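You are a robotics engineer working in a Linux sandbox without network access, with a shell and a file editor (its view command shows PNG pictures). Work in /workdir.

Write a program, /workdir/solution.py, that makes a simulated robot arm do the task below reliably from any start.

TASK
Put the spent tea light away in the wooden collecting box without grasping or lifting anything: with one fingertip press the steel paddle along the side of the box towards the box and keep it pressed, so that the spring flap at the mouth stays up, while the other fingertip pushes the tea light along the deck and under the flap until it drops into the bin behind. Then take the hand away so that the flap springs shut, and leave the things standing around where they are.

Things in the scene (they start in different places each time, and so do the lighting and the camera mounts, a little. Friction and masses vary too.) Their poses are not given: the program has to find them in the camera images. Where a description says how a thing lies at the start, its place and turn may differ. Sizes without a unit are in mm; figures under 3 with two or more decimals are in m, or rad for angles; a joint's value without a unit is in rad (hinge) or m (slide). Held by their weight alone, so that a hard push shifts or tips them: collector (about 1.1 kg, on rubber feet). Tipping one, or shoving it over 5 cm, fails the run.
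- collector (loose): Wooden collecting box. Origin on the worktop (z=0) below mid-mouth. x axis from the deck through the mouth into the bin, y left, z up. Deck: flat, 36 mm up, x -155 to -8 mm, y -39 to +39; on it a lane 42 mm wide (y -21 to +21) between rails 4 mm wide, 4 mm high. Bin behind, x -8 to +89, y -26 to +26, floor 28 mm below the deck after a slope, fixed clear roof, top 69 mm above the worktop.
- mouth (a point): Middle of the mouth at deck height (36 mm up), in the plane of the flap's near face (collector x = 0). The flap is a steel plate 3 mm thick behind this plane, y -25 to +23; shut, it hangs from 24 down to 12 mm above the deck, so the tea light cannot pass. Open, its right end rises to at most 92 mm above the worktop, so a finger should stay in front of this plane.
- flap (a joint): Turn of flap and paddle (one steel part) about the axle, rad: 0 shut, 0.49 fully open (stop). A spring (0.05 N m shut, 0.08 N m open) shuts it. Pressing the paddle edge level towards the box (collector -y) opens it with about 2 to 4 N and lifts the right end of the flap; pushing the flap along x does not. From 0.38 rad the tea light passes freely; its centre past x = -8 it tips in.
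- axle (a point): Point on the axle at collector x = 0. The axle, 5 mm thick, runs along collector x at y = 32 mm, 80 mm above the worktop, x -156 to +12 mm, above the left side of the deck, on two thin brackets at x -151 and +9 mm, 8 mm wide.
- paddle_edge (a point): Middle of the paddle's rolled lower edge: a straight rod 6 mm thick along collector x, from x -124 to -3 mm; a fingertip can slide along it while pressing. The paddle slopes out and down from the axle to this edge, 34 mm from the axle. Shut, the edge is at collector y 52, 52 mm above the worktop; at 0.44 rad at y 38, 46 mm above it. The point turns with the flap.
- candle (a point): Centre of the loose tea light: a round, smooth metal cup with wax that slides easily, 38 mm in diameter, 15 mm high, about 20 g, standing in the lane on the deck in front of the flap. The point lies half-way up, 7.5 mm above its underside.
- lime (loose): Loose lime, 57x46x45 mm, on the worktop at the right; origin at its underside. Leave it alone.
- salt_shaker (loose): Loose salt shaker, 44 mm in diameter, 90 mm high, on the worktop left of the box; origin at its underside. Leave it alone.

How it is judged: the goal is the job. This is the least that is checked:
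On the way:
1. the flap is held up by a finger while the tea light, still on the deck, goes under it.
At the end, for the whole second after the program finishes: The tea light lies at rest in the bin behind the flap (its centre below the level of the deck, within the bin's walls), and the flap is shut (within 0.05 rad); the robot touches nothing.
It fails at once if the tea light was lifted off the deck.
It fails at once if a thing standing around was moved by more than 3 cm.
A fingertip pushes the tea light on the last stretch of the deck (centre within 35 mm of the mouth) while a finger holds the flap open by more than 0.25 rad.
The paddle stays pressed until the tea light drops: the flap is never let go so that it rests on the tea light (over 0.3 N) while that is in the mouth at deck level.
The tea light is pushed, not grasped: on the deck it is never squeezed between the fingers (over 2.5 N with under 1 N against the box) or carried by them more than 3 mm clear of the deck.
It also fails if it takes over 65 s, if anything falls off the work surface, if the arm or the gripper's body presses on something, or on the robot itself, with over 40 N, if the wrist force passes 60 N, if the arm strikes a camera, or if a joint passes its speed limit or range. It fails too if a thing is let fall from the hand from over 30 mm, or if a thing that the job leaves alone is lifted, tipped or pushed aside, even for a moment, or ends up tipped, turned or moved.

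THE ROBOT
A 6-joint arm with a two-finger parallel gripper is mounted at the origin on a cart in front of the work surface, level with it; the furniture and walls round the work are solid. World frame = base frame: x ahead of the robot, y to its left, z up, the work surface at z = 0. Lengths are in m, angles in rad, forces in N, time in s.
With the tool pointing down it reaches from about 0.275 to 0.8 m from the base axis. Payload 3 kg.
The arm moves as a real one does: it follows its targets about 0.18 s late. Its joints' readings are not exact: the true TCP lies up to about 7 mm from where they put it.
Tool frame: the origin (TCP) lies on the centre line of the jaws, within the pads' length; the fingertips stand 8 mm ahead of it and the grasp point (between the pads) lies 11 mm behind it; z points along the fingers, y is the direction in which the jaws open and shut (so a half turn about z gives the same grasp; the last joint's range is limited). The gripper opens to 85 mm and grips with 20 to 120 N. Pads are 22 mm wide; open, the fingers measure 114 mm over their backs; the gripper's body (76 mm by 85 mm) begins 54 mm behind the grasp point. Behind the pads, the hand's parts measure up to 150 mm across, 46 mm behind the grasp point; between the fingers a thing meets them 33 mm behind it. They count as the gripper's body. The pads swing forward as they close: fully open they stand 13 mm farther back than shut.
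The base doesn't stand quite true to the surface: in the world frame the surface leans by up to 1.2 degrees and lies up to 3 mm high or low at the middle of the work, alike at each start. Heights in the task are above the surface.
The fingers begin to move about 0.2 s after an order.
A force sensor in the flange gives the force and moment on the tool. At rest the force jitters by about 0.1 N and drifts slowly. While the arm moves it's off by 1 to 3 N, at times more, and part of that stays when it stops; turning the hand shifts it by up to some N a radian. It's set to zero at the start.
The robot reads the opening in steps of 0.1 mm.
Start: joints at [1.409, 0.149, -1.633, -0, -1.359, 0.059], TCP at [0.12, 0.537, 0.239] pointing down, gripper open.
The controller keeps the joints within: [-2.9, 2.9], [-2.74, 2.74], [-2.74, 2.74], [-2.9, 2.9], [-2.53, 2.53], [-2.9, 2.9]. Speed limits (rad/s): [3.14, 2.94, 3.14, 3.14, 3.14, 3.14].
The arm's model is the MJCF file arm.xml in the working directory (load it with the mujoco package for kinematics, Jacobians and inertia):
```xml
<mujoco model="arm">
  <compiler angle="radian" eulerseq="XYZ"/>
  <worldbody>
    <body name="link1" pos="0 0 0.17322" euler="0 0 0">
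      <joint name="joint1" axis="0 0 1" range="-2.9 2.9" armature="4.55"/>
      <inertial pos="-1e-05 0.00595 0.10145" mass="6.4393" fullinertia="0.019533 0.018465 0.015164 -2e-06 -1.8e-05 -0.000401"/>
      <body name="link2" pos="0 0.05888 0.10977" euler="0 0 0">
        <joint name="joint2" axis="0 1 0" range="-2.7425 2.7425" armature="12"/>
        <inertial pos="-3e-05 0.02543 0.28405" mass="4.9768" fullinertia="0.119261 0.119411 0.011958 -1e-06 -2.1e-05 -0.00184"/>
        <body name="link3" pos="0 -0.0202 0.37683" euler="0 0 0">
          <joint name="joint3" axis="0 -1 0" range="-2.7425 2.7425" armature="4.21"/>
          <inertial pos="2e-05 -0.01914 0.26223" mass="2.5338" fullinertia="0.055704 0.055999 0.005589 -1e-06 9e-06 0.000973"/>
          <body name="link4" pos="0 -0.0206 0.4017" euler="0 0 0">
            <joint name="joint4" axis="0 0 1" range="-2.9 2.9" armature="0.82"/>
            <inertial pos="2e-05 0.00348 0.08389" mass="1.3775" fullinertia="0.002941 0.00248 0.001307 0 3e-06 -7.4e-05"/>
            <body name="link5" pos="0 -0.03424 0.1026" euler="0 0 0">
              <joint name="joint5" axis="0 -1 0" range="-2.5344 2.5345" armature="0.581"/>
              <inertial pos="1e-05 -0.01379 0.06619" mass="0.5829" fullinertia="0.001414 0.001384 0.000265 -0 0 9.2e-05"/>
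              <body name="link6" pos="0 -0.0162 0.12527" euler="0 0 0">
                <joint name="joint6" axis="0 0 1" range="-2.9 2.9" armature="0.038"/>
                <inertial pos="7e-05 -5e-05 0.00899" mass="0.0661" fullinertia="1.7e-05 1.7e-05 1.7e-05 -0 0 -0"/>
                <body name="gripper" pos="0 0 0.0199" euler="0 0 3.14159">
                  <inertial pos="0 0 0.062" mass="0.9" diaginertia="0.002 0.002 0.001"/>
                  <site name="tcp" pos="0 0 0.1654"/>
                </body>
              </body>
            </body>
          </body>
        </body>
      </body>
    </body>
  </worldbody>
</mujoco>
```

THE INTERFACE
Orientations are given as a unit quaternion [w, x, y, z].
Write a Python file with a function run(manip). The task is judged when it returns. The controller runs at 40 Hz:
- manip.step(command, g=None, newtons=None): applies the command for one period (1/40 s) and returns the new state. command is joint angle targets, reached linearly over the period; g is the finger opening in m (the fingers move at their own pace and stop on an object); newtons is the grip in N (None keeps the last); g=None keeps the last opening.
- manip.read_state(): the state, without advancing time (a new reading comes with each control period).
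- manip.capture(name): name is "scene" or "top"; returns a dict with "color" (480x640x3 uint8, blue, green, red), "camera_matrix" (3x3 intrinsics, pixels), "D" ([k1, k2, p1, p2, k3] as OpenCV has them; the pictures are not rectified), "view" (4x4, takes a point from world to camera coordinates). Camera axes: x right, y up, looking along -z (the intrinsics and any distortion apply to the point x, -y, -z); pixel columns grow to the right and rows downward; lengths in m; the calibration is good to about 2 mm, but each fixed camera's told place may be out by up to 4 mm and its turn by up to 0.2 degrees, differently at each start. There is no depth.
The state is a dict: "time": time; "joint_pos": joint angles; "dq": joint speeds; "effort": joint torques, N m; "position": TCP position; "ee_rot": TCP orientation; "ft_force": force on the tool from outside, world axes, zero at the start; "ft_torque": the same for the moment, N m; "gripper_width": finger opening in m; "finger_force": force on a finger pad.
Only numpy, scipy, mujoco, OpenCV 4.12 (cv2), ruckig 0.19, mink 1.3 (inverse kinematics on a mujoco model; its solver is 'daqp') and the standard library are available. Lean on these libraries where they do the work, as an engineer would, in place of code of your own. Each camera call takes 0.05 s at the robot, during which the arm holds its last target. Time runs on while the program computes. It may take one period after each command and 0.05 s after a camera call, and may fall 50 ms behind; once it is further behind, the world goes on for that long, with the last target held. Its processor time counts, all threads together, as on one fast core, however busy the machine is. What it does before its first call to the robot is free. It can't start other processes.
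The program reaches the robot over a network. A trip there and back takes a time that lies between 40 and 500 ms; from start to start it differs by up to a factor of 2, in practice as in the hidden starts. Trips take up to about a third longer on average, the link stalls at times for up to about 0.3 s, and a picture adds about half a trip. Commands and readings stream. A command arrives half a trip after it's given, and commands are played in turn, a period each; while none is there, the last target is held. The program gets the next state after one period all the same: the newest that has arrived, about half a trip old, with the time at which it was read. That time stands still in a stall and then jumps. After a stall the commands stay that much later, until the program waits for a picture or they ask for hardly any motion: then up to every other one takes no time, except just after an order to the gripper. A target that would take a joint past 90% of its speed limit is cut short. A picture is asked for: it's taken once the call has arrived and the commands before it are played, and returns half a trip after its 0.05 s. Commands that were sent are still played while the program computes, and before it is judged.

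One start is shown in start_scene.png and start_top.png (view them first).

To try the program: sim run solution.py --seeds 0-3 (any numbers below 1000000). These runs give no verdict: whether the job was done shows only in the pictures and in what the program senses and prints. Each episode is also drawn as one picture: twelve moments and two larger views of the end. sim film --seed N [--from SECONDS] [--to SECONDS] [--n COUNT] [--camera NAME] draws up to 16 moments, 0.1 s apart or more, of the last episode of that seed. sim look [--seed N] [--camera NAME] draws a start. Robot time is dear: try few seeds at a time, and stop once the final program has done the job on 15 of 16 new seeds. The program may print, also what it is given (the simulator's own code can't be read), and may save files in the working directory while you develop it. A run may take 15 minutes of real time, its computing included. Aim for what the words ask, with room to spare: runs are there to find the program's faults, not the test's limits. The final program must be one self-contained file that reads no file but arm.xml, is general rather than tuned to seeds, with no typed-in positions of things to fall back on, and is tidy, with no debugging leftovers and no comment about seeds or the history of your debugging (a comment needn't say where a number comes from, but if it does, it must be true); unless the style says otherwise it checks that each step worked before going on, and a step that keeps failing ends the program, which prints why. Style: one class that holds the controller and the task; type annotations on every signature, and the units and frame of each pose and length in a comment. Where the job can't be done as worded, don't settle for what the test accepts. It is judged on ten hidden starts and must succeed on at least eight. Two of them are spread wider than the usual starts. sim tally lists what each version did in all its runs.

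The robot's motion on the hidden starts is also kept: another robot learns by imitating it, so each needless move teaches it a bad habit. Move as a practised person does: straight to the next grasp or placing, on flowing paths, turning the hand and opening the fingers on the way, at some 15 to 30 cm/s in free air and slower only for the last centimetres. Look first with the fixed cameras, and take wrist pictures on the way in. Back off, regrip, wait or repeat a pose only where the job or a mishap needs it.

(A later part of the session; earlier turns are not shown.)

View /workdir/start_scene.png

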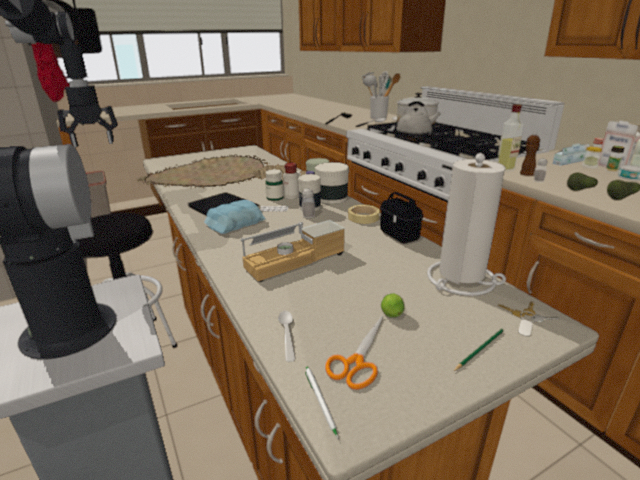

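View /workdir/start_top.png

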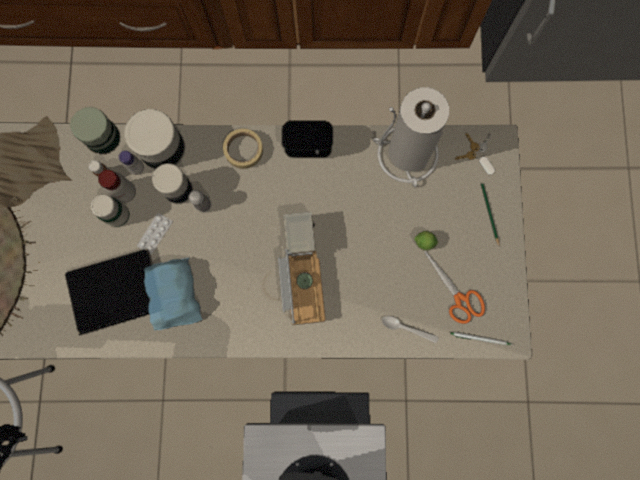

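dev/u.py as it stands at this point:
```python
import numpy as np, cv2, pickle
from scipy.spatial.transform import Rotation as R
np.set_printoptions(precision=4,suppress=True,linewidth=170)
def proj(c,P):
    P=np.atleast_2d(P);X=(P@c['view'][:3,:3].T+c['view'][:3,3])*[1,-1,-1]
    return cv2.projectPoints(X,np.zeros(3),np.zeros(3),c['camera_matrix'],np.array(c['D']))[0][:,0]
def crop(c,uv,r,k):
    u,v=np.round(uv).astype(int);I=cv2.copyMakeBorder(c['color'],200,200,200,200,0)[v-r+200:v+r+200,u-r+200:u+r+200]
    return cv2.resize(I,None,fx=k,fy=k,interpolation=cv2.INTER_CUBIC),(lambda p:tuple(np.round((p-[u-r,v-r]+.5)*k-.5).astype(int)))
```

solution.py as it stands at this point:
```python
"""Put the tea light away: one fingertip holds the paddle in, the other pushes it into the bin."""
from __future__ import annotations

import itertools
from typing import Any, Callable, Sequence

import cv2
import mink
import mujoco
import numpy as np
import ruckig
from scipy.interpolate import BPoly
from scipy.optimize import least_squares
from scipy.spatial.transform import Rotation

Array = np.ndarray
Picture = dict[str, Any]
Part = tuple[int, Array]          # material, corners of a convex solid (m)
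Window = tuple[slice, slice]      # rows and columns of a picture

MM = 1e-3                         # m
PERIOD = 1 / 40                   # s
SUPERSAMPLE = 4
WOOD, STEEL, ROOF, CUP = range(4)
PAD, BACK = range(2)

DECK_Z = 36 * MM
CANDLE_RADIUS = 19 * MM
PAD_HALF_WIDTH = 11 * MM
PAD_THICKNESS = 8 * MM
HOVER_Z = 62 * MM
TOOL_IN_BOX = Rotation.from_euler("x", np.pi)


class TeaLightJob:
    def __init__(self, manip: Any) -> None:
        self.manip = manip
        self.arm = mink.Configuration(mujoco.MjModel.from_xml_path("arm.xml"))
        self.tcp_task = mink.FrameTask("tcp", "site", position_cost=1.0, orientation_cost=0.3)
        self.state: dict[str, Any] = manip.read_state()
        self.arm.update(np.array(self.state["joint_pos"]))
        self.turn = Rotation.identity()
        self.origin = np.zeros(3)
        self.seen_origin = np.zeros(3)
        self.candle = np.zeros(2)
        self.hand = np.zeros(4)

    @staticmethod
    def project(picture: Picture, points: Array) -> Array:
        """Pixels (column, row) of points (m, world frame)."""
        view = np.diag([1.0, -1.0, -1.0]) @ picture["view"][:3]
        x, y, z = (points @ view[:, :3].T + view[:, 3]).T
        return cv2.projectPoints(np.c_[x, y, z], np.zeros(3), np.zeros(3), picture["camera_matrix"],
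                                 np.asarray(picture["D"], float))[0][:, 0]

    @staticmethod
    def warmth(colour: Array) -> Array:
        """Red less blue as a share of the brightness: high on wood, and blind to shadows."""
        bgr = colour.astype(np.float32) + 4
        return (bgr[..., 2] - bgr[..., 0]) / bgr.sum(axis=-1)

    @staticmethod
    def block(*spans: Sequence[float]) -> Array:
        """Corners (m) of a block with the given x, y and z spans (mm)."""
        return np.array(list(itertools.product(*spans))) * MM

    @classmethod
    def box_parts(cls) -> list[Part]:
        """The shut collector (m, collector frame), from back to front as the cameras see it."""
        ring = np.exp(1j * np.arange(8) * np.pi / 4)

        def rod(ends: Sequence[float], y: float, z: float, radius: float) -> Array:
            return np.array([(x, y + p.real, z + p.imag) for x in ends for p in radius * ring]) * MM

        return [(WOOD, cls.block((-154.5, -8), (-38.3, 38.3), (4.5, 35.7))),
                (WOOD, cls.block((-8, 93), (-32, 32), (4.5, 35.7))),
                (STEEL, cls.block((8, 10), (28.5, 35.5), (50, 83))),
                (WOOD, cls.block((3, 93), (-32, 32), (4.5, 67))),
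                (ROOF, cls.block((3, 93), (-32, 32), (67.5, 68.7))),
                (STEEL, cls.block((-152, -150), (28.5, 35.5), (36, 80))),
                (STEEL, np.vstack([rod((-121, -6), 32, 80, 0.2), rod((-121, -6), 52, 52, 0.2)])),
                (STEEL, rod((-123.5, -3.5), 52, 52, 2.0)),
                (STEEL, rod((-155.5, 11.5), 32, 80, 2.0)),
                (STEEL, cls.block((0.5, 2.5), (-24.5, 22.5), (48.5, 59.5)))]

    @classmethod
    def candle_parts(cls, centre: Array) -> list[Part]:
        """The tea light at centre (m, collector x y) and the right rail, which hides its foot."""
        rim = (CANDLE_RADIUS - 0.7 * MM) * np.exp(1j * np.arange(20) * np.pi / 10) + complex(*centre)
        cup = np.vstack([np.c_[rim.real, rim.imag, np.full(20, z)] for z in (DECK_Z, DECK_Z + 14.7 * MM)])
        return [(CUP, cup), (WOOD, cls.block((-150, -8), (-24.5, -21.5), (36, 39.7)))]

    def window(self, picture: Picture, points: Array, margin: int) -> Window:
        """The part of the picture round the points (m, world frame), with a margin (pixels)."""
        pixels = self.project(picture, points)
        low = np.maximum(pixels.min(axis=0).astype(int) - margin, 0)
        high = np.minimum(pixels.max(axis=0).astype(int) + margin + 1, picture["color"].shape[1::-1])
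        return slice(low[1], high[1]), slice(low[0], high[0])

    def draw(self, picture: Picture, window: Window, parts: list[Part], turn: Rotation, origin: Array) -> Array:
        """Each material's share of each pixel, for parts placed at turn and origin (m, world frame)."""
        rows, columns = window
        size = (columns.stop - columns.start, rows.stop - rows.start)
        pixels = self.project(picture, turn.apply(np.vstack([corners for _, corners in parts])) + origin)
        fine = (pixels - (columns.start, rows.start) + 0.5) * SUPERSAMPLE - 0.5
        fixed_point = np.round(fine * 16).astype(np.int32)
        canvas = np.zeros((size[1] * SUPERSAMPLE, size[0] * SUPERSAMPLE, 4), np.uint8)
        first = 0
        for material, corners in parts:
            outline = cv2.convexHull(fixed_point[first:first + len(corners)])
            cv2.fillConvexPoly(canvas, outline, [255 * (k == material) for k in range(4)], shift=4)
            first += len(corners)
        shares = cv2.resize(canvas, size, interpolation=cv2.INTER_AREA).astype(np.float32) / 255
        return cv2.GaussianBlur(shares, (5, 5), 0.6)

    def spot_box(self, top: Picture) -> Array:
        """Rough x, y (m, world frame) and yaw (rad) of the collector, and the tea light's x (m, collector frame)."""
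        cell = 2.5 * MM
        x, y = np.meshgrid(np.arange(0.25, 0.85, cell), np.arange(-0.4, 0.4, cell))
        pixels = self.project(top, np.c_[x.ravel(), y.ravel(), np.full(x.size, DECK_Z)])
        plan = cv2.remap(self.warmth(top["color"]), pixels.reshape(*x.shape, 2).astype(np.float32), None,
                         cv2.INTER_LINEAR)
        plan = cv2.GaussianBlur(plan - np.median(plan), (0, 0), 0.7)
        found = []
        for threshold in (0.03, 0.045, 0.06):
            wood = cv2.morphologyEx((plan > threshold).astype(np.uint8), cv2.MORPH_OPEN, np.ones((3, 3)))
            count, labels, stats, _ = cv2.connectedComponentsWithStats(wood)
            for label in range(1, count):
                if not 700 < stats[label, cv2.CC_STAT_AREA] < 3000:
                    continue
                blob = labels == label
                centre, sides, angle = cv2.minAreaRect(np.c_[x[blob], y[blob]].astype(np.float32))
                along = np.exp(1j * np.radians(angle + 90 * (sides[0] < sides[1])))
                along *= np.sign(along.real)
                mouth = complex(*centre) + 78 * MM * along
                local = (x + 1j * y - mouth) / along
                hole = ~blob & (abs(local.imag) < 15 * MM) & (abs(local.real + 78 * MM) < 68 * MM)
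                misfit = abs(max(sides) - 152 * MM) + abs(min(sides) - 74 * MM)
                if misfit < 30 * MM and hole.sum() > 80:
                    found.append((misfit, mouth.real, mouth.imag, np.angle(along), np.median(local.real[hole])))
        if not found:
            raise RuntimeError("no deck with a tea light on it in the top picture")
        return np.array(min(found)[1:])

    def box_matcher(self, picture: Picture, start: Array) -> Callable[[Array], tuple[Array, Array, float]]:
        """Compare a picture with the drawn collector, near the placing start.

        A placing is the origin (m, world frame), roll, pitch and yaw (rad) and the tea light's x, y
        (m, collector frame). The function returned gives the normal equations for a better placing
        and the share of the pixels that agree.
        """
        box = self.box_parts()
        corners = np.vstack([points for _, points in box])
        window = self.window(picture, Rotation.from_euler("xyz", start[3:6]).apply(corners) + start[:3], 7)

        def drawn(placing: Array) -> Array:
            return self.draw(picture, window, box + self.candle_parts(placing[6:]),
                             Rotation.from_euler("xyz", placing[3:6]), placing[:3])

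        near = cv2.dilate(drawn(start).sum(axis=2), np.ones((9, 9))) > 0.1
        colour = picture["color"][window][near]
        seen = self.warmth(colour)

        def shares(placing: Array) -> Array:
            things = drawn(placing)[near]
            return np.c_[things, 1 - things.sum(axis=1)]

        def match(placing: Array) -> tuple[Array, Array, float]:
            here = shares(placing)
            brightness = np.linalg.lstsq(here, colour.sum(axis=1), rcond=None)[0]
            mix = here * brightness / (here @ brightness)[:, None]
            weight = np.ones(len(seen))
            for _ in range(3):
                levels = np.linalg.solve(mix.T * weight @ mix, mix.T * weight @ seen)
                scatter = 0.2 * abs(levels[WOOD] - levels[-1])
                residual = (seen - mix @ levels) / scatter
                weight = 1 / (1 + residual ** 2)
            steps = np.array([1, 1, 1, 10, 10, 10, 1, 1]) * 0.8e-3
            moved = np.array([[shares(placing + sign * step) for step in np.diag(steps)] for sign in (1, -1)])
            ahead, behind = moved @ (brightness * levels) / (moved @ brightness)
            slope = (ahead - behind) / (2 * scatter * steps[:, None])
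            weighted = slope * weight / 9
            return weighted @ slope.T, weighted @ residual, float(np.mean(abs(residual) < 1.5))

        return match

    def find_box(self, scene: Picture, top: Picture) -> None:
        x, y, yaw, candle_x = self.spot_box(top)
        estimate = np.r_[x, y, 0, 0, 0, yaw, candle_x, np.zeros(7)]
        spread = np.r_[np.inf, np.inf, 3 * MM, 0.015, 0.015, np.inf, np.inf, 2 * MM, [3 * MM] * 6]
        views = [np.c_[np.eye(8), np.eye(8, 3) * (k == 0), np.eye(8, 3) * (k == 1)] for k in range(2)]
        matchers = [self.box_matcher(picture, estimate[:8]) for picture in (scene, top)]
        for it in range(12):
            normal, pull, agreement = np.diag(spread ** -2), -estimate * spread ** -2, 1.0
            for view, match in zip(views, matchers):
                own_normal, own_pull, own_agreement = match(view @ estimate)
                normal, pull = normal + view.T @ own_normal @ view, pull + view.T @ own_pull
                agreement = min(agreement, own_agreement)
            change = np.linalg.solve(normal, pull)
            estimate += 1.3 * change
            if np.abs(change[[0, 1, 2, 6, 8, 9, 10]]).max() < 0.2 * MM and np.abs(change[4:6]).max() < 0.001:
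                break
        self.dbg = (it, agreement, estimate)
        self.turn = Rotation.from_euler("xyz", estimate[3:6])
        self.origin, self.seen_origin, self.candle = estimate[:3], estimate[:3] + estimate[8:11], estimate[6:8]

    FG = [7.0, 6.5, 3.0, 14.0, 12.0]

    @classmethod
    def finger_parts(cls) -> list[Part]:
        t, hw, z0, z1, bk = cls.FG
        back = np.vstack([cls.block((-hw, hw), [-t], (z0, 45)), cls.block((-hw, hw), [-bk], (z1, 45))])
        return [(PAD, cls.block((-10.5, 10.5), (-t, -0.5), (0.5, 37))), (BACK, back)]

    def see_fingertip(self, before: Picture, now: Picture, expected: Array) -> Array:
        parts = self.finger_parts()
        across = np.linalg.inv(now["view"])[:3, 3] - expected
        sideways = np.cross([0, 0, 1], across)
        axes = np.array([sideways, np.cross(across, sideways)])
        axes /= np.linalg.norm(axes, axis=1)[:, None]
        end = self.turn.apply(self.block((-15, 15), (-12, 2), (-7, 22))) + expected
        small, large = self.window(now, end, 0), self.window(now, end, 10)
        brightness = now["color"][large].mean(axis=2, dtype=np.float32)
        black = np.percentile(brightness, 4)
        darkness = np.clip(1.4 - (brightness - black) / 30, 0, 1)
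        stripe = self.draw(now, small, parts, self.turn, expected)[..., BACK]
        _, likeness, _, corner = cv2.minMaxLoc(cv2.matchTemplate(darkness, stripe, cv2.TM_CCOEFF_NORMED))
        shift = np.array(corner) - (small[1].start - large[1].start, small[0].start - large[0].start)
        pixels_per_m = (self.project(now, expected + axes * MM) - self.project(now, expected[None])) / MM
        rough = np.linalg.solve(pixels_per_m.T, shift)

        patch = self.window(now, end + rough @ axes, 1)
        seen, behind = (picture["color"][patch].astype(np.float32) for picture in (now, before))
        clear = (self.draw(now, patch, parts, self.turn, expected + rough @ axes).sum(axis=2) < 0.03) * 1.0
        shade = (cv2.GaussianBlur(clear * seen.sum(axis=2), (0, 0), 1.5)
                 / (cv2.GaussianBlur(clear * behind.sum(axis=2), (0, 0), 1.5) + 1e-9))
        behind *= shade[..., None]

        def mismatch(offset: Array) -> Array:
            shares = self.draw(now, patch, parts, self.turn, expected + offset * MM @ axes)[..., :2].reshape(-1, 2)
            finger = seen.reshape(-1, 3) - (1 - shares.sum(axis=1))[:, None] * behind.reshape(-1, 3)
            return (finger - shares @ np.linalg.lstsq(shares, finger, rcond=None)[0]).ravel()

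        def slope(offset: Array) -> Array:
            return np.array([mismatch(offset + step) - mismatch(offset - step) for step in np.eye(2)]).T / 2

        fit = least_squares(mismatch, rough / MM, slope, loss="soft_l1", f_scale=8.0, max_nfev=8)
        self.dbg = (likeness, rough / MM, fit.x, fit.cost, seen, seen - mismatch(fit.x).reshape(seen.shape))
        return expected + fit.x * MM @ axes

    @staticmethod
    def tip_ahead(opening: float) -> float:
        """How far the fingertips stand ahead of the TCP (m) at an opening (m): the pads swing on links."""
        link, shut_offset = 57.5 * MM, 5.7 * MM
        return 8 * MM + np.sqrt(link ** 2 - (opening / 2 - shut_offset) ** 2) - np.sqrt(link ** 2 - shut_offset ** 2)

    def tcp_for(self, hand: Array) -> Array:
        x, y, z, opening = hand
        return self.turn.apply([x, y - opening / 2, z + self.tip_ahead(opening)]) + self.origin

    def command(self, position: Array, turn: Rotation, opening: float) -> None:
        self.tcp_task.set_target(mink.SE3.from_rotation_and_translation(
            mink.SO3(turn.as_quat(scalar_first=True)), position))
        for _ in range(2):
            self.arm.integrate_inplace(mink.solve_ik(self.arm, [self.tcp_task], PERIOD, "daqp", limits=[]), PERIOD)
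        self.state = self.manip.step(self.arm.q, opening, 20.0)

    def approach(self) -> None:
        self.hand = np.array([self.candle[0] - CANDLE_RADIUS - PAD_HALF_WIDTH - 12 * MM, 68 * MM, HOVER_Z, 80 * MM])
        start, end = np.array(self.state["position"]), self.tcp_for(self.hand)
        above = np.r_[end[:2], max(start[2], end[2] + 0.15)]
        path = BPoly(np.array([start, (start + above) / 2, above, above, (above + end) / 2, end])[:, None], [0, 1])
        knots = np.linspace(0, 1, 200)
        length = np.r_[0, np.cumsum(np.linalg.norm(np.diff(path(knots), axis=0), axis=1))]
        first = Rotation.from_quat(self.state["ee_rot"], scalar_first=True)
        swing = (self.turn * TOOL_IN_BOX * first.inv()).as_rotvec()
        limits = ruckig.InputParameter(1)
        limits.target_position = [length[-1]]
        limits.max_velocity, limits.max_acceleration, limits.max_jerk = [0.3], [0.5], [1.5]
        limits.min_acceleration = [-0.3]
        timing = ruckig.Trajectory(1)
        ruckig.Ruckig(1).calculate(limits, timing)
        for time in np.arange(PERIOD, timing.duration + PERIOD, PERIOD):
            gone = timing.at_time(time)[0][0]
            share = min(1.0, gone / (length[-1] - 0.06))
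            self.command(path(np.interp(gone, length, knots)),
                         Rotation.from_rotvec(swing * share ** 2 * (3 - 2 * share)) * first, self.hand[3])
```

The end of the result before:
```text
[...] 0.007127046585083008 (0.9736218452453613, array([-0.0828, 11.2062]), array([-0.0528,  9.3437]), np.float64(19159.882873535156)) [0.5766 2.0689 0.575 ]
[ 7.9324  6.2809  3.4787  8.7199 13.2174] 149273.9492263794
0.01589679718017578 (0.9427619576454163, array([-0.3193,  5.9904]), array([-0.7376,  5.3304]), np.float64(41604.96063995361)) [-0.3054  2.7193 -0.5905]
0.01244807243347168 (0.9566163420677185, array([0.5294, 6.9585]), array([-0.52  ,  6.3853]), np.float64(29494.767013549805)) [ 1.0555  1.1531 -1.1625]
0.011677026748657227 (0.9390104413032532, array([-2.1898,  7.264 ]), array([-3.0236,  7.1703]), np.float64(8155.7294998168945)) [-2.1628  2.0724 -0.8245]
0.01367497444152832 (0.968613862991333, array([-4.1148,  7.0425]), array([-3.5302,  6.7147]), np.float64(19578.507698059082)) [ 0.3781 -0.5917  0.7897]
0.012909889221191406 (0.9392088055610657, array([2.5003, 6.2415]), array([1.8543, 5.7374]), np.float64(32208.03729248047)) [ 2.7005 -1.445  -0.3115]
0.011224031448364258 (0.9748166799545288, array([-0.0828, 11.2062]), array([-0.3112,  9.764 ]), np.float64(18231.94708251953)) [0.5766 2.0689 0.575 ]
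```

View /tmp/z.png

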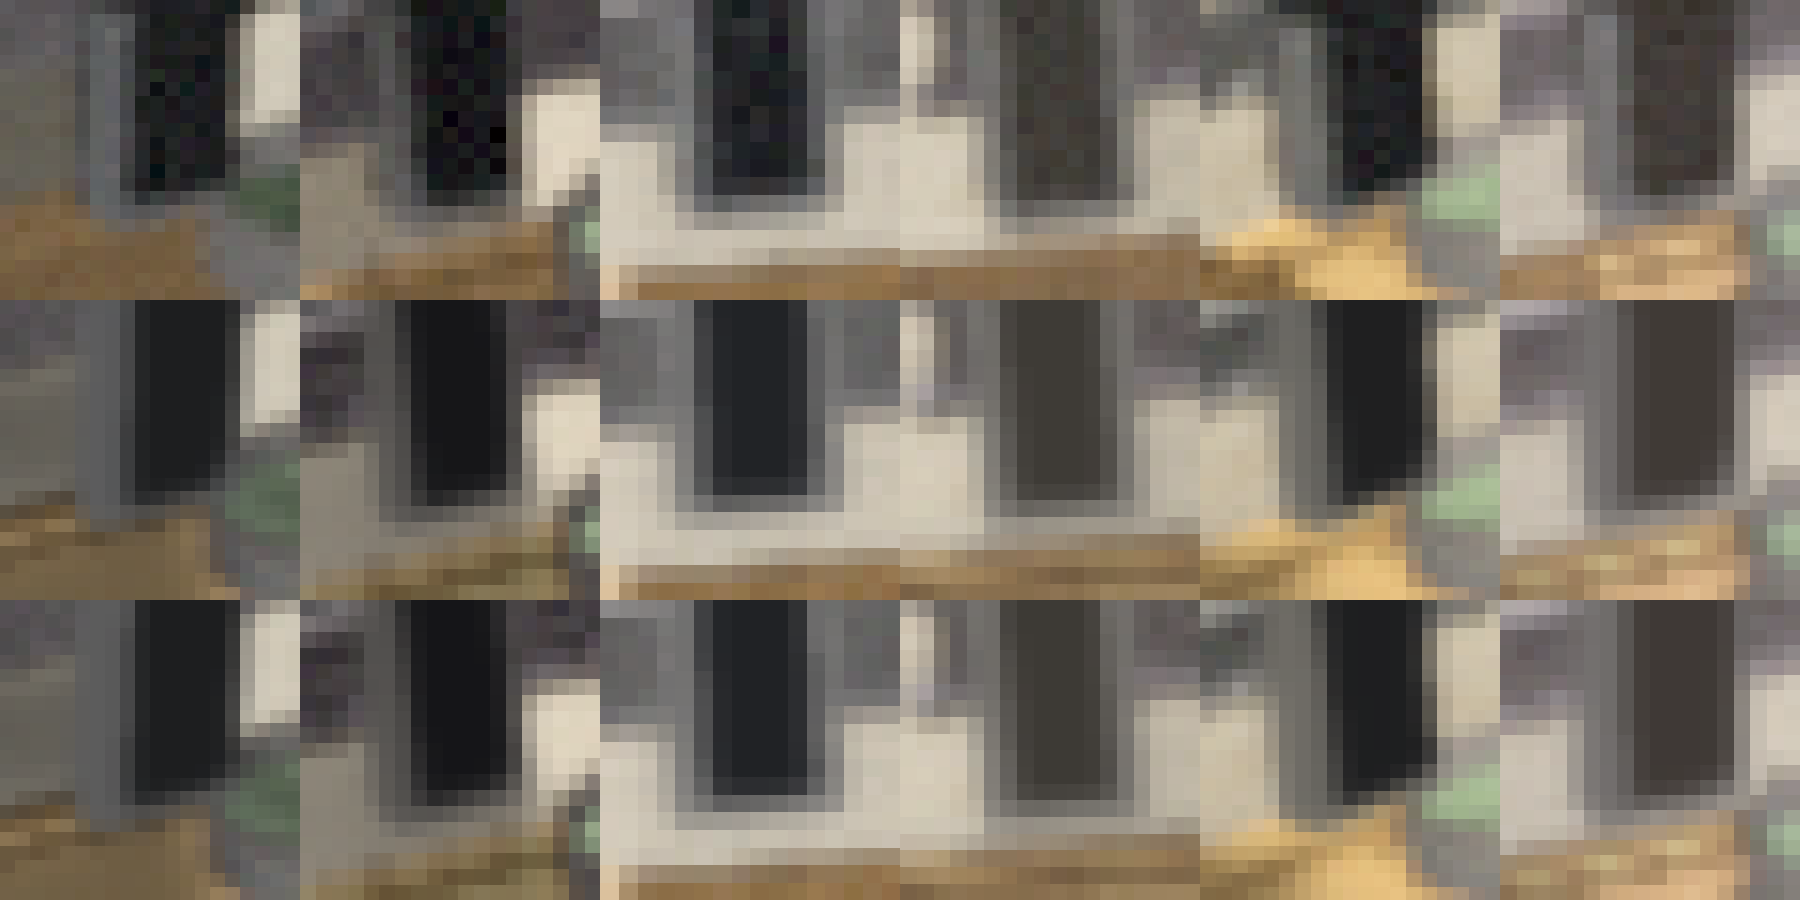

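```bash
cd /workdir; python - <<'E'
s=open('solution.py').read()
s=s.replace("FG = [7.0, 6.5, 3.0, 14.0, 12.0]","FG = [7.5, 6.3, 3.5, 9.0, 13.0]")
s=s.replace('''        x, y, z, opening = hand
        return self.turn.apply([x, y - opening / 2, z + self.tip_ahead(opening)]) + self.origin
''','''        x, left, right, z = hand
        return self.turn.apply([x, (left + right) / 2, z + self.tip_ahead(left - right)]) + self.origin

    def measured_hand(self) -> Array:
        x, y, z = self.turn.inv().apply(self.state["position"] - self.origin)
        opening = self.state["gripper_width"]
        return np.array([x, y + opening / 2, y - opening / 2, z - self.tip_ahead(opening)])

    def tip_force(self) -> Array:
        about_x, about_y, _ = self.turn.inv().apply(self.state["ft_torque"] - self.idle_moment)
        return np.array([-about_y, about_x]) / 0.165
''')
s=s.replace("68 * MM, HOVER_Z, 80 * MM])","68 * MM, -12 * MM, HOVER_Z])").replace("* first, self.hand[3])","* first, 0.08)")
s=s.replace("        self.hand = np.zeros(4)\n","        self.hand = np.zeros(4)\n        self.hand_speed = np.zeros(4)\n        self.hand_acceleration = np.zeros(4)\n        self.idle_moment = np.zeros(3)\n        self.sight = np.zeros(3)\n        self.planner = ruckig.Ruckig(4)\n")
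s+='''
    def advance(self, goal: Array, speed: Sequence[float], goal_speed: Sequence[float] = (0, 0, 0, 0)) -> bool:
        plan = ruckig.InputParameter(4)
        plan.current_position, plan.current_velocity = self.hand, self.hand_speed
        plan.current_acceleration = self.hand_acceleration
        plan.target_position, plan.target_velocity = goal, goal_speed
        plan.max_velocity, plan.max_acceleration, plan.max_jerk = speed, [0.4] * 4, [3.0] * 4
        motion = ruckig.Trajectory(4)
        self.planner.calculate(plan, motion)
        self.hand, self.hand_speed, self.hand_acceleration = map(np.array, motion.at_time(PERIOD))
        self.command(self.tcp_for(self.hand), self.turn * TOOL_IN_BOX, self.hand[1] - self.hand[2])
        return motion.duration <= PERIOD

    def shift_box(self, shift: Array) -> None:
        self.origin = self.origin + self.turn.apply(shift)
        self.hand = self.hand - shift[[0, 1, 1, 2]]

    def find_hand(self, before: Picture) -> None:
        for _ in range(8):
            self.advance(self.hand, [0.05] * 4)
        now = self.manip.capture("scene")
        self.state = self.manip.read_state()
        self.idle_moment = np.array(self.state["ft_torque"])
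        x, _, right, z = self.measured_hand()
        expected = self.turn.apply([x, right, z]) + self.seen_origin
        seen = self.see_fingertip(before, now, expected)
        self.sight = self.turn.inv().apply(expected - np.linalg.inv(now["view"])[:3, 3])
        self.sight /= self.sight[1]
        self.shift_box(self.turn.inv().apply(expected - seen))
        print('seen', self.dbg[0], self.turn.inv().apply(seen - expected) * 1000, self.sight)

    def lower(self) -> None:
        goal = np.array([self.candle[0] - CANDLE_RADIUS - PAD_HALF_WIDTH - 8 * MM, 64 * MM, -6 * MM, 46 * MM])
        while not self.advance(goal, [0.06] * 4, (0, -0.015, 0, 0)):
            pass

    def press(self) -> None:
        x = self.candle[0] - CANDLE_RADIUS - PAD_HALF_WIDTH - 8 * MM
        free = self.measured_hand()[1]
        while self.tip_force()[1] < 1.0:
            free = self.measured_hand()[1]
            if free < 42 * MM:
                raise RuntimeError("no paddle")
            self.advance(np.array([x, min(self.hand[1], free - 13 * MM), 0, 46 * MM]), [0.015] * 4)
        error = (free + self.measured_hand()[1]) / 2 - 55 * MM
        print('contact', error * 1000, self.state['time'], self.measured_hand() * 1000, self.hand * 1000)
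        self.shift_box(self.sight * error)
        while not self.advance(np.array([x, 41.4 * MM, 4 * MM, 41.5 * MM]), [0.025] * 4):
            pass
'''
open('solution.py','w').write(s)
E
cat > dev/tail_cal.py <<'E'

class Dev(TeaLightJob):
    def command(self,*a):
        super().command(*a);self.log.append((self.state['time'],self.tag,self.hand.copy(),self.measured_hand(),self.tip_force(),self.turn.inv().apply(self.state['ft_force']),self.state['finger_force']))
def run(manip):
    import pickle
    j=Dev(manip);j.log=[];j.tag='app';cs=[manip.capture(n) for n in('scene','top')];j.find_box(*cs);j.approach();j.find_hand(cs[0]);j.tag='low';j.lower();j.tag='press'
    pics=[]
    try:
        j.press();j.tag='hold';g=j.hand.copy()
        for _ in range(24):j.advance(g,[.02]*4)
        pics.append(manip.capture('scene'))
        j.tag='deck';f0=np.mean([l[5][2] for l in j.log[-6:]])
        while j.log[-1][5][2]-f0<5 and j.hand[3]>.030:j.advance(g-[0,0,0,.013],[.002]*4)
        j.tag='up'
        while not j.advance(g,[.02]*4):pass
        for _ in range(24):j.advance(g,[.02]*4)
        j.tag='stop';f0=j.tip_force()[1]
        while j.tip_force()[1]-f0<2.5 and j.hand[1]>.035:j.advance(g-[0,.008,.008,0],[.002]*4)
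        j.tag='back'
        while not j.advance(g+[0,.02,0,0],[.03]*4):pass
        for _ in range(20):j.advance(j.hand,[.02]*4)
    finally:
        pickle.dump(dict(cs=cs,pics=pics,log=j.log),open('data/c_%d.pkl'%cs[0]['color'].sum(),'wb'));print(cs[0]['color'].sum())
E
cat solution.py dev/tail_cal.py > dev/r.py; sim run dev/r.py --seeds 2
cat > dev/show.py <<'E'
import sys,glob,os;sys.path.insert(0,'dev')
from u import *
np.set_printoptions(precision=1,floatmode='fixed')
f=max(glob.glob('data/c_*'),key=os.path.getmtime) if len(sys.argv)<3 else sys.argv[2]
L=[l for l in pickle.load(open(f,'rb'))['log'] if l[1]!='app']
for l in L[::int(sys.argv[1])]:print('%.2f'%l[0],l[1],l[2]*1000,l[3]*1000,l[4],l[5],'%.1f'%l[6])
E
python dev/show.py 3
```

```text
seed 2: stopped at 65.00 s: out of time (65.0 s, 0.36 s of it while the program computed)
  peaks (forces smoothed over 0.04 s; joint_speed as a share of its limit): {'wrist_N': 0.99, 'joint_speed': 0.22}
  printed:
    seen 0.9334802627563477 [-0.29180692  3.40616181  6.79023834] [ 0.08802953  1.         -0.49784323]
seed 2 drawn, picture: /workdir/pics/film_19_2.png
1 run
Traceback (most recent call last):
  File "/workdir/dev/show.py", line 4, in <module>
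    f=max(glob.glob('data/c_*'),key=os.path.getmtime) if len(sys.argv)<3 else sys.argv[2]
      ~~~^^^^^^^^^^^^^^^^^^^^^^^^^^^^^^^^^^^^^^^^^^^^
ValueError: max() iterable argument is empty
```

```bash
cd /workdir; python - <<'E'
import sys,glob;sys.path[:0]=['dev','.']
from u import *
import solution as S
d=pickle.load(open(glob.glob('data/h_*')[0],'rb'))
class M:
    def read_state(s):return d['s']
j=S.TeaLightJob(M());j.command=lambda *a:None
j.hand=np.array([-.105,.0714,-.0086,.0688])
for i in range(60):
    r=j.advance(np.array([-.101,.064,-.006,.046]),[.06]*4,(0,-.015,0,0))
    if i%4==0 or r:print(i,r,j.hand*1000)
E
```

View /workdir/pics/film_19_2.png

```text
0 False [-104.9922   71.3922   -8.5922   68.7922]
4 False [-104.3223   70.653    -8.2162   67.8234]
8 False [-103.5748   69.4799   -7.7984   63.7008]
12 False [-102.9271   68.2907   -7.3506   57.8   ]
16 False [-102.2658   67.0443   -6.8997   51.8456]
20 False [-101.6044   65.7979   -6.4489   47.3235]
24 False [-101.0282   64.5476   -6.0282   46.0282]
28 False [-101.       63.1923   -6.       46.    ]
32 False [-101.       63.4532   -6.       46.    ]
36 False [-101.       64.8077   -6.       46.    ]
40 False [-101.       64.5468   -6.       46.0469]
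44 False [-101.       63.1923   -6.       46.079 ]
48 False [-101.       63.4532   -6.       46.055 ]
52 False [-101.       64.8077   -6.       46.031 ]
56 False [-101.       64.5468   -6.       46.0106]
```

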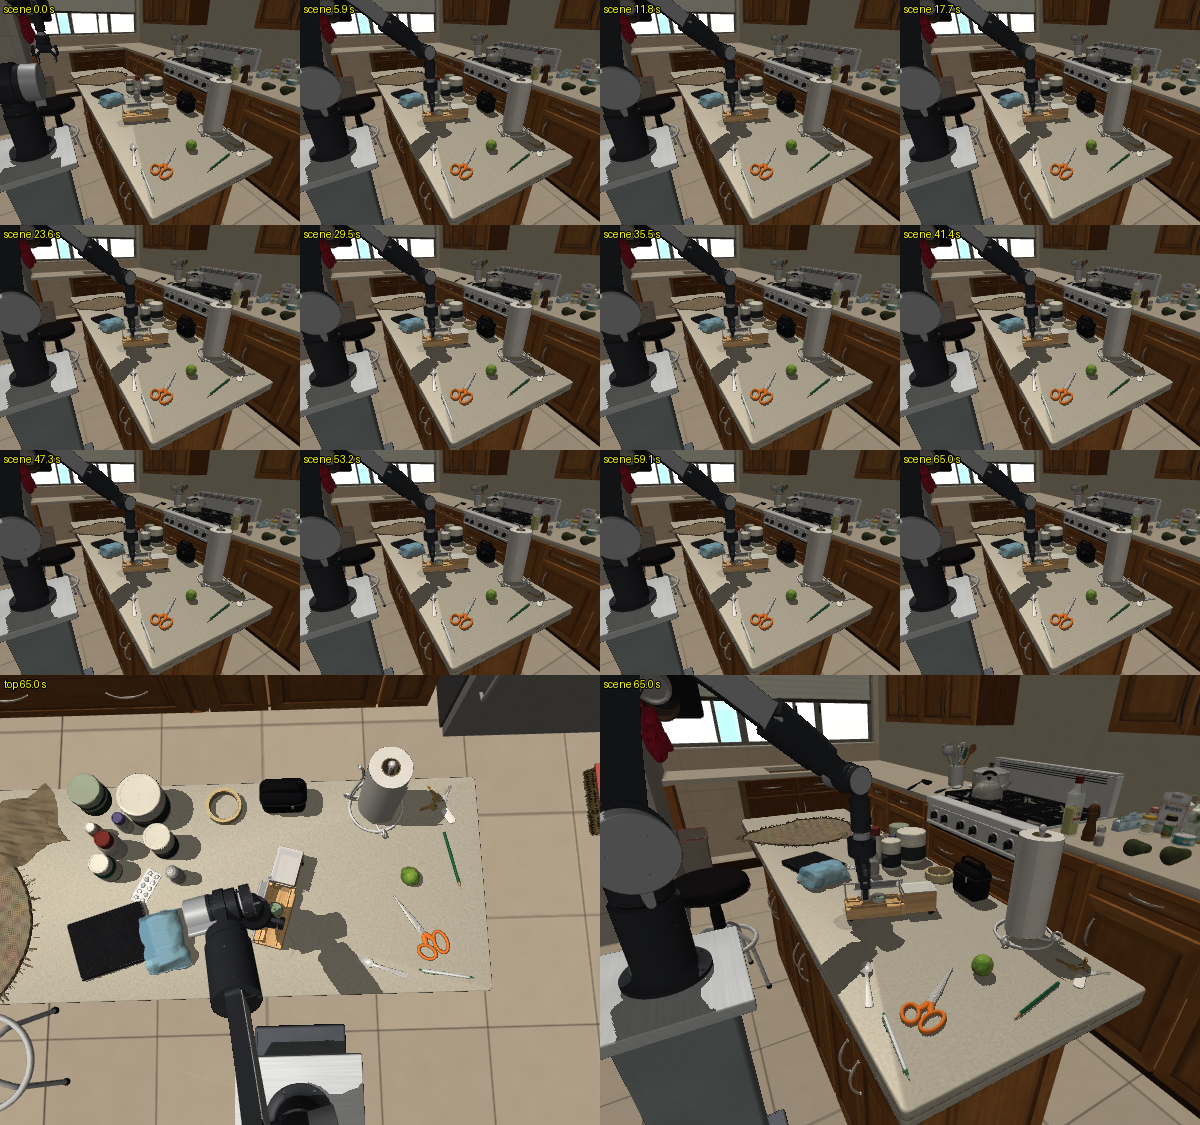

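```bash
cd /workdir; python - <<'E'
s=open('solution.py').read()
a=s.index("    def advance(");b=s.index("    def shift_box")
s=s[:a]+'''    def glide(self, goal, speed, goal_speed=(0, 0, 0, 0)):
        plan = ruckig.InputParameter(4)
        plan.current_position, plan.current_velocity = self.hand, self.hand_speed
        plan.current_acceleration = self.hand_acceleration
        plan.target_position, plan.target_velocity = goal, goal_speed
        plan.max_velocity, plan.max_acceleration, plan.max_jerk = speed, [0.4] * 4, [3.0] * 4
        motion = ruckig.Trajectory(4)
        self.planner.calculate(plan, motion)
        for time in np.arange(PERIOD, motion.duration + 1.001 * PERIOD, PERIOD):
            self.hand, self.hand_speed, self.hand_acceleration = map(np.array, motion.at_time(time))
            self.command(self.tcp_for(self.hand), self.turn * TOOL_IN_BOX, self.hand[1] - self.hand[2])
            yield time

    def advance(self, goal, speed):
        next(self.glide(goal, speed))
        return np.abs(self.hand - goal).max() < 1e-5

'''+s[b:]
s=s.replace('''        while not self.advance(goal, [0.06] * 4, (0, -0.015, 0, 0)):''','''        for _ in self.glide(goal, [0.06] * 4, (0, -0.015, 0, 0)):''')
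s=s.replace("if free < 42 * MM:","if free < 42 * MM or self.state['time'] > 14:").replace("min(self.hand[1], free - 13 * MM)","free - 13 * MM")
s=s.replace("while not self.advance(np.array([x, 41.4 * MM, 4 * MM, 41.5 * MM]), [0.025] * 4):","for _ in self.glide(np.array([x, 41.4 * MM, 4 * MM, 41.5 * MM]), [0.025] * 4):")
open('solution.py','w').write(s)
s=open('dev/tail_cal.py').read()
s=s.replace("        super().command(*a);","        assert self.state['time']<26\n        super().command(*a);")
open('dev/tail_cal.py','w').write(s)
E
cat solution.py dev/tail_cal.py > dev/r.py; sim run dev/r.py --seeds 2;python dev/show.py 3
```

```text
seed 2: ran (15.56 s, 0.19 s of it while the program computed)
  peaks (forces smoothed over 0.04 s; joint_speed as a share of its limit): {'wrist_N': 17.24, 'joint_speed': 0.22}
  printed:
    seen 0.9269060492515564 [-0.50372416  3.32060002  6.58420303] [ 0.08811693  1.         -0.49758693]
    contact -4.015192832343257 6.75 [-9.95980153e+01  5.08690309e+01 -8.99690892e-02  4.68023925e+01] [-100.80881639   42.77718184   -0.14446507   46.        ]
    106872860
seed 2 drawn, picture: /workdir/pics/film_20_2.png
1 run
4.72 low [-105.3   71.3   -8.7   68.6] [-104.7   70.6   -9.4   69.0] [-0.0  0.1] [-1.6 -1.3  0.8] 0.0
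4.73 low [-104.9   70.9   -8.4   68.1] [-104.7   70.6   -9.4   69.0] [-0.1  0.0] [-1.7 -1.1  0.9] 0.0
4.73 low [-104.3   70.0   -8.1   65.9] [-104.7   70.6   -9.4   69.0] [-0.1  0.0] [-1.7 -1.1  0.9] 0.0
4.94 low [-103.7   69.1   -7.7   62.1] [-104.8   70.6   -9.5   68.7] [-0.0  0.0] [-1.7 -1.3  0.7] 0.0
5.02 low [-103.1   68.1   -7.4   57.6] [-104.9   70.5   -9.5   68.7] [-0.1  0.0] [-1.9 -1.0  0.4] 0.0
5.08 low [-102.5   67.2   -7.0   53.1] [-104.9   70.5   -9.5   68.7] [-0.0  0.1] [-1.8 -1.1  0.6] 0.0
5.17 low [-101.9   66.3   -6.7   49.1] [-104.9   70.5   -9.5   68.5] [0.0 0.0] [-1.8 -1.5  0.5] 0.0
5.24 low [-101.3   65.4   -6.3   46.7] [-104.9   70.4   -9.4   67.8] [-0.0 -0.0] [-2.0 -1.3  0.5] 0.0
5.28 low [-100.8   64.5   -6.0   46.0] [-104.8   70.3   -9.1   66.8] [-0.1  0.1] [-2.1 -1.5  1.0] 0.0
5.39 press [-100.8   63.4   -6.0   46.0] [-104.2   69.6   -7.8   62.2] [-0.0  0.1] [-2.6 -1.1  0.2] 0.0
5.47 press [-100.8   62.3   -5.5   46.0] [-103.8   69.3   -7.0   58.0] [-0.0  0.1] [-2.2 -1.7  0.3] 0.0
5.51 press [-100.8   61.2   -4.5   46.0] [-103.6   69.1   -6.5   55.6] [0.1 0.1] [-3.0 -1.8  0.4] 0.0
5.62 press [-100.8   60.0   -3.5   46.0] [-103.2   68.4   -5.4   49.8] [0.0 0.1] [-2.1 -1.5  0.4] 0.0
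5.69 press [-100.8   58.9   -2.7   46.0] [-103.1   67.6   -4.9   47.1] [0.0 0.1] [-1.8 -1.2  0.0] 0.0
5.77 press [-100.8   57.8   -2.1   46.0] [-102.7   66.1   -5.0   45.9] [0.0 0.2] [-1.9 -1.8  0.6] 0.0
5.80 press [-100.8   56.7   -1.6   46.0] [-102.5   65.5   -5.1   45.8] [0.1 0.0] [-1.9 -1.4  0.6] 0.0
5.91 press [-100.8   55.5   -1.3   46.0] [-101.9   63.6   -5.5   45.3] [ 0.1 -0.0] [-2.0 -1.4  0.5] 0.0
5.99 press [-100.8   54.4   -1.0   46.0] [-101.6   61.9   -4.9   44.7] [0.0 0.1] [-2.3 -1.2  0.3] 0.0
6.06 press [-100.8   53.3   -0.8   46.0] [-101.5   60.8   -4.3   44.2] [0.1 0.1] [-2.3 -1.4  0.5] 0.0
6.12 press [-100.8   52.2   -0.7   46.0] [-101.4   59.5   -3.6   43.7] [0.1 0.1] [-2.1 -1.1  0.2] 0.0
6.22 press [-100.8   51.0   -0.6   46.0] [-101.2   58.1   -2.8   43.3] [-0.1  0.0] [-2.2 -1.3 -0.2] 0.0
6.29 press [-100.8   49.9   -0.5   46.0] [-100.7   57.1   -2.1   43.8] [0.1 0.1] [-2.0 -1.3 -0.1] 0.0
6.37 press [-100.8   48.8   -0.4   46.0] [-100.7   56.0   -1.6   44.6] [0.1 0.1] [-2.2 -1.0 -0.2] 0.0
6.40 press [-100.8   47.7   -0.3   46.0] [-100.6   55.5   -1.5   45.0] [0.1 0.1] [-2.3 -1.7 -0.3] 0.0
6.52 press [-100.8   46.5   -0.3   46.0] [-100.1   54.1   -0.8   46.0] [0.1 0.1] [-2.4 -1.7 -0.3] 0.0
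6.57 press [-100.8   45.4   -0.2   46.0] [-99.9  53.4  -0.6  46.3] [0.0 0.1] [-2.2 -1.3 -0.4] 0.0
6.67 press [-100.8   44.3   -0.2   46.0] [-99.6  52.1  -0.2  46.7] [-0.0  0.1] [-2.5 -1.6 -0.5] 0.0
6.73 press [-100.8   43.2   -0.2   46.0] [-99.6  51.1  -0.1  46.8] [0.1 0.4] [-1.8 -1.1 -0.4] 0.2
6.80 press [-100.5   46.0    3.9   43.9] [-99.5  54.1   3.9  44.6] [0.5 3.0] [-1.1  1.8 -1.6] 1.4
6.89 press [-100.6   44.2    3.9   43.2] [-99.8  52.7   3.9  44.3] [0.2 3.1] [-1.3  1.9 -1.2] 1.4
6.97 press [-100.7   42.4    4.0   42.3] [-100.0   51.3    3.9   44.2] [0.5 3.0] [-1.4  1.8 -1.4] 1.4
7.03 press [-100.8   41.5    4.0   41.6] [-100.3   50.2    3.7   44.2] [0.2 3.0] [-1.9  1.7 -1.4] 1.4
7.11 press [-100.8   41.4    4.0   41.5] [-100.5   49.2    3.9   44.1] [0.3 3.0] [-1.7  1.6 -1.1] 1.4
7.19 hold [-100.8   41.4    4.0   41.5] [-100.6   47.9    3.9   44.0] [0.0 3.1] [-1.7  1.7 -1.2] 1.4
7.26 hold [-100.8   41.4    4.0   41.5] [-100.6   46.8    3.8   43.9] [0.4 3.1] [-1.9  1.4 -1.1] 1.4
7.34 hold [-100.8   41.4    4.0   41.5] [-100.9   45.0    3.6   43.4] [1.3 3.0] [-1.6  1.6 -1.1] 1.3
7.41 hold [-100.8   41.4    4.0   41.5] [-101.2   43.3    3.5   42.8] [1.3 2.8] [-1.0  1.2  0.3] 1.2
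7.48 hold [-100.8   41.4    4.0   41.5] [-101.5   41.8    3.6   42.2] [1.0 2.8] [-1.1  1.2  0.5] 1.1
7.56 hold [-100.8   41.4    4.0   41.5] [-101.8   41.1    3.7   41.9] [1.0 2.7] [-1.2  1.0  0.9] 1.1
7.62 hold [-100.8   41.4    4.0   41.5] [-101.8   41.1    3.6   41.9] [1.0 2.7] [-1.4  1.1  0.7] 1.1
7.72 hold [-100.8   41.4    4.0   41.5] [-101.7   41.1    3.7   41.8] [-0.8  2.7] [-2.7  1.1  0.5] 1.1
8.21 deck [-100.8   41.4    4.0   41.4] [-101.1   41.5    4.0   41.6] [-1.5  2.8] [-3.4  1.0  0.3] 1.2
8.29 deck [-100.8   41.4    4.0   41.3] [-101.1   41.5    4.0   41.6] [-1.4  2.7] [-3.4  1.2  0.4] 1.2
8.34 deck [-100.8   41.4    4.0   41.1] [-101.1   41.5    4.0   41.6] [-1.4  2.7] [-3.5  1.0  0.5] 1.2
8.44 deck [-100.8   41.4    4.0   41.0] [-101.1   41.5    4.0   41.6] [-1.4  2.8] [-3.1  0.9  0.4] 1.2
8.48 deck [-100.8   41.4    4.0   40.8] [-101.0   41.5    4.1   41.6] [-1.3  2.8] [-3.2  0.9  0.3] 1.2
8.59 deck [-100.8   41.4    4.0   40.7] [-100.9   41.6    4.1   41.6] [-1.4  2.8] [-3.2  0.9  0.1] 1.2
8.64 deck [-100.8   41.4    4.0   40.5] [-100.9   41.6    4.2   41.6] [-1.5  2.8] [-3.1  0.6  0.3] 1.2
8.74 deck [-100.8   41.4    4.0   40.4] [-100.8   41.7    4.2   41.6] [-1.4  2.8] [-3.3  1.0  0.0] 1.2
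8.79 deck [-100.8   41.4    4.0   40.2] [-100.7   41.7    4.2   41.6] [-1.5  2.8] [-3.2  0.9  0.5] 1.2
8.88 deck [-100.8   41.4    4.0   40.1] [-100.6   41.8    4.3   41.6] [-1.5  2.7] [-3.2  0.8  0.2] 1.2
8.94 deck [-100.8   41.4    4.0   39.9] [-100.5   41.8    4.3   41.6] [-1.6  2.7] [-3.2  0.9  0.2] 1.2
9.03 deck [-100.8   41.4    4.0   39.8] [-100.4   41.9    4.4   41.6] [-1.5  2.7] [-3.4  0.7  0.2] 1.2
9.09 deck [-100.8   41.4    4.0   39.6] [-100.3   41.9    4.4   41.6] [-1.5  2.7] [-3.3  0.6  0.3] 1.2
9.18 deck [-100.8   41.4    4.0   39.5] [-100.3   41.9    4.5   41.6] [-1.5  2.8] [-3.3  0.8  0.1] 1.2
9.27 deck [-100.8   41.4    4.0   39.3] [-100.2   42.0    4.5   41.4] [-0.1  2.5] [-2.1  0.5  1.0] 1.1
9.32 deck [-100.8   41.4    4.0   39.2] [-100.2   42.0    4.5   41.0] [0.1 2.5] [-1.6  0.7  1.0] 1.1
9.42 deck [-100.8   41.4    4.0   39.0] [-100.4   41.8    4.4   40.3] [0.3 2.7] [-2.1  0.6  1.0] 1.1
9.49 deck [-100.8   41.4    4.0   38.9] [-100.5   41.8    4.3   39.9] [0.2 2.6] [-1.9  0.5  1.1] 1.1
9.56 deck [-100.8   41.4    4.0   38.7] [-100.6   41.7    4.3   39.7] [0.1 2.6] [-1.9  0.4  1.3] 1.1
9.62 deck [-100.8   41.4    4.0   38.6] [-100.6   41.7    4.2   39.5] [0.1 2.6] [-2.1  0.5  1.2] 1.1
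9.62 deck [-100.8   41.4    4.0   38.4] [-100.6   41.7    4.2   39.5] [0.1 2.6] [-2.1  0.5  1.2] 1.1
9.79 deck [-100.8   41.4    4.0   38.3] [-100.6   41.7    4.2   39.1] [-0.2  2.7] [-2.3  0.7  1.5] 1.1
9.87 deck [-100.8   41.4    4.0   38.1] [-100.5   41.4    4.0   39.0] [-1.0  2.6] [-3.0  0.9  1.1] 1.1
9.93 deck [-100.8   41.4    4.0   38.0] [-100.8   41.2    3.7   38.7] [0.9 2.7] [-1.3  0.5  0.8] 1.1
10.00 deck [-100.8   41.4    4.0   37.8] [-100.9   41.2    3.7   38.5] [-0.2  2.6] [-2.4  0.7  1.4] 1.1
10.07 deck [-100.8   41.4    4.0   37.7] [-100.9   41.2    3.7   38.3] [-0.1  2.7] [-2.2  0.5  1.3] 1.1
10.15 deck [-100.8   41.4    4.0   37.5] [-100.9   41.2    3.7   38.1] [-0.0  2.6] [-2.0  0.6  1.1] 1.1
10.23 deck [-100.8   41.4    4.0   37.4] [-100.8   41.2    3.7   38.0] [-0.1  2.5] [-2.2  0.5  1.2] 1.1
10.31 deck [-100.8   41.4    4.0   37.2] [-100.8   41.2    3.7   37.8] [-0.1  2.6] [-2.0  0.7  1.1] 1.1
10.38 deck [-100.8   41.4    4.0   37.1] [-100.8   41.2    3.7   37.7] [-0.5  2.3] [-2.7  0.6  2.4] 1.7
10.46 deck [-100.8   41.4    4.0   36.9] [-100.8   41.2    3.7   37.7] [-0.9  1.8] [-2.8  0.3  5.6] 3.2
10.53 up [-100.8   41.4    4.0   36.8] [-100.8   41.2    3.7   37.7] [-1.5  1.2] [-3.3  0.1  7.6] 4.3
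10.57 up [-100.8   41.4    4.0   37.5] [-100.8   41.2    3.7   37.6] [-1.7  1.0] [-3.3  0.1  8.9] 4.9
10.66 up [-100.8   41.4    4.0   39.0] [-100.8   41.2    3.7   37.6] [-2.2  0.4] [-3.8  0.2 11.1] 6.1
10.76 up [-100.8   41.4    4.0   40.5] [-100.8   41.2    3.7   37.6] [-2.7 -0.1] [-4.4 -0.0 13.9] 7.5
10.84 up [-100.8   41.4    4.0   41.4] [-100.8   41.2    3.7   37.6] [-2.8 -0.2] [-4.4 -0.3 14.7] 7.8
10.91 up [-100.8   41.4    4.0   41.5] [-100.8   41.2    3.7   37.6] [-2.8 -0.2] [-4.3 -0.5 14.6] 7.8
10.96 up [-100.8   41.4    4.0   41.5] [-100.8   41.2    3.7   37.6] [-2.8 -0.2] [-4.2 -0.4 14.6] 7.8
11.06 up [-100.8   41.4    4.0   41.5] [-100.8   41.2    3.7   37.6] [-2.8 -0.3] [-4.3 -0.3 14.7] 7.8
11.14 up [-100.8   41.4    4.0   41.5] [-100.8   41.2    3.7   37.6] [-2.8 -0.3] [-4.2 -0.3 14.6] 7.8
11.21 up [-100.8   41.4    4.0   41.5] [-100.8   41.2    3.7   37.6] [-2.8 -0.3] [-4.2 -0.4 14.8] 7.8
11.27 up [-100.8   41.4    4.0   41.5] [-100.8   41.1    3.7   37.6] [0.1 1.1] [-1.6  0.5 13.2] 7.1
11.32 up [-100.8   41.4    4.0   41.5] [-100.8   41.2    3.7   37.6] [0.1 1.1] [-1.8  0.6 13.2] 7.1
11.42 up [-100.8   41.4    4.0   41.5] [-100.8   41.2    3.7   37.6] [0.1 1.1] [-1.6  0.9 13.1] 7.1
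11.52 stop [-100.8   41.4    4.0   41.5] [-100.8   41.1    3.7   37.6] [0.1 1.1] [-1.7  0.7 13.2] 7.1
11.59 stop [-100.8   41.3    3.9   41.5] [-100.8   41.2    3.7   37.6] [0.1 1.0] [-1.7  0.7 13.2] 7.1
11.64 stop [-100.8   41.1    3.7   41.5] [-100.8   41.2    3.7   37.6] [0.1 1.0] [-1.9  1.0 13.2] 7.1
11.72 stop [-100.8   41.0    3.6   41.5] [-100.8   41.2    3.7   37.6] [0.1 1.0] [-1.7  0.7 13.3] 7.1
11.80 stop [-100.8   40.8    3.4   41.5] [-100.8   41.2    3.7   37.6] [0.1 1.1] [-2.1  0.9 13.1] 7.1
11.89 stop [-100.8   40.7    3.3   41.5] [-100.8   41.2    3.7   37.6] [0.1 1.0] [-1.8  0.6 13.0] 7.1
11.94 stop [-100.8   40.5    3.1   41.5] [-100.8   41.1    3.7   37.6] [0.2 1.2] [-1.7  0.6 13.2] 7.1
12.04 stop [-100.8   40.4    3.0   41.5] [-100.8   41.2    3.7   37.6] [0.2 1.4] [-1.8  0.6 12.9] 7.0
12.11 stop [-100.8   40.2    2.8   41.5] [-100.8   41.2    3.7   37.6] [0.1 1.3] [-1.8  1.0 12.9] 7.0
12.18 stop [-100.8   40.1    2.7   41.5] [-100.8   41.2    3.7   37.6] [0.1 1.3] [-1.8  1.1 13.0] 7.0
12.26 stop [-100.8   39.9    2.5   41.5] [-100.8   41.2    3.7   37.6] [-0.1  1.3] [-1.9  0.7 13.3] 7.1
12.33 stop [-100.8   39.8    2.4   41.5] [-100.8   41.2    3.7   37.6] [-0.2  1.3] [-1.9  0.9 12.9] 7.1
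12.41 stop [-100.8   39.6    2.2   41.5] [-100.8   41.2    3.7   37.6] [-0.4  1.3] [-2.4  1.0 13.1] 7.2
12.49 stop [-100.8   39.5    2.1   41.5] [-100.8   41.2    3.7   37.6] [-0.4  1.3] [-2.0  0.7 13.1] 7.2
12.56 stop [-100.8   39.3    1.9   41.5] [-100.8   41.2    3.7   37.6] [-0.5  1.3] [-2.3  0.9 13.2] 7.2
12.64 stop [-100.8   39.2    1.8   41.5] [-100.8   41.0    3.5   37.6] [-3.6  5.7] [-5.2  4.3 13.5] 7.4
12.70 back [-100.8   39.2    1.8   41.5] [-100.8   41.0    3.5   37.5] [-4.5  6.7] [-5.6  5.3 13.6] 7.4
12.77 back [-100.8   40.5    2.0   41.5] [-100.8   41.0    3.5   37.6] [-4.8  7.2] [-6.1  6.0 13.5] 7.4
12.86 back [-100.8   42.6    2.2   41.5] [-100.8   40.9    3.5   37.5] [-5.8  8.2] [-6.8  6.7 13.4] 7.5
12.93 back [-100.8   44.9    2.3   41.5] [-100.8   40.9    3.4   37.6] [-6.3  9.0] [-7.5  7.2 13.5] 7.5
13.02 back [-100.8   47.1    2.5   41.5] [-100.8   40.9    3.4   37.6] [-6.4  9.2] [-7.4  7.4 13.6] 7.5
13.08 back [-100.8   49.4    2.7   41.5] [-100.8   40.9    3.4   37.6] [-6.5  9.1] [-7.3  7.5 13.4] 7.5
13.17 back [-100.8   51.6    2.9   41.5] [-100.7   41.2    3.1   37.6] [-2.5 10.3] [-3.9  8.0  8.7] 4.8
13.22 back [-100.8   53.9    3.1   41.5] [-100.7   41.8    2.3   37.7] [0.2 3.8] [-2.0  1.7  2.6] 1.7
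13.31 back [-100.8   56.1    3.3   41.5] [-100.8   42.8    1.2   38.0] [-0.3  2.5] [-2.4  0.6  1.0] 1.0
13.37 back [-100.8   58.4    3.5   41.5] [-100.8   43.7    0.2   38.2] [0.1 2.4] [-2.1  0.5  1.2] 1.0
13.47 back [-100.8   60.4    3.7   41.5] [-101.6   45.4   -0.9   38.6] [0.7 2.1] [-1.4  0.1  0.9] 1.0
13.53 back [-100.8   61.3    3.9   41.5] [-102.0   47.2   -0.7   39.1] [0.4 1.8] [-1.7 -0.0  0.7] 0.8
13.59 back [-100.8   61.4    4.0   41.5] [-101.8   50.0    0.4   40.2] [-0.6  1.8] [-3.0 -1.1 -0.0] 0.7
13.68 back [-100.8   61.4    4.0   41.5] [-100.9   54.2    2.2   41.6] [0.0 1.5] [-1.8 -0.5  0.5] 0.6
13.76 back [-100.8   61.4    4.0   41.5] [-100.8   56.9    3.0   41.7] [0.0 0.2] [-1.8 -2.0 -0.3] 0.0
13.84 back [-100.8   61.4    4.0   41.5] [-101.1   59.4    3.1   41.6] [-0.1  0.1] [-1.7 -1.9 -0.1] 0.0
13.91 back [-100.8   61.4    4.0   41.5] [-101.2   60.4    3.2   41.4] [0.0 0.2] [-1.9 -1.7  0.0] 0.0
13.97 back [-100.8   61.4    4.0   41.5] [-101.3   60.8    3.4   41.4] [-0.1  0.1] [-1.8 -1.8 -0.1] 0.0
14.05 back [-100.8   61.4    4.0   41.5] [-101.2   61.0    3.7   41.4] [-0.0  0.2] [-1.7 -1.6  0.1] 0.0
```

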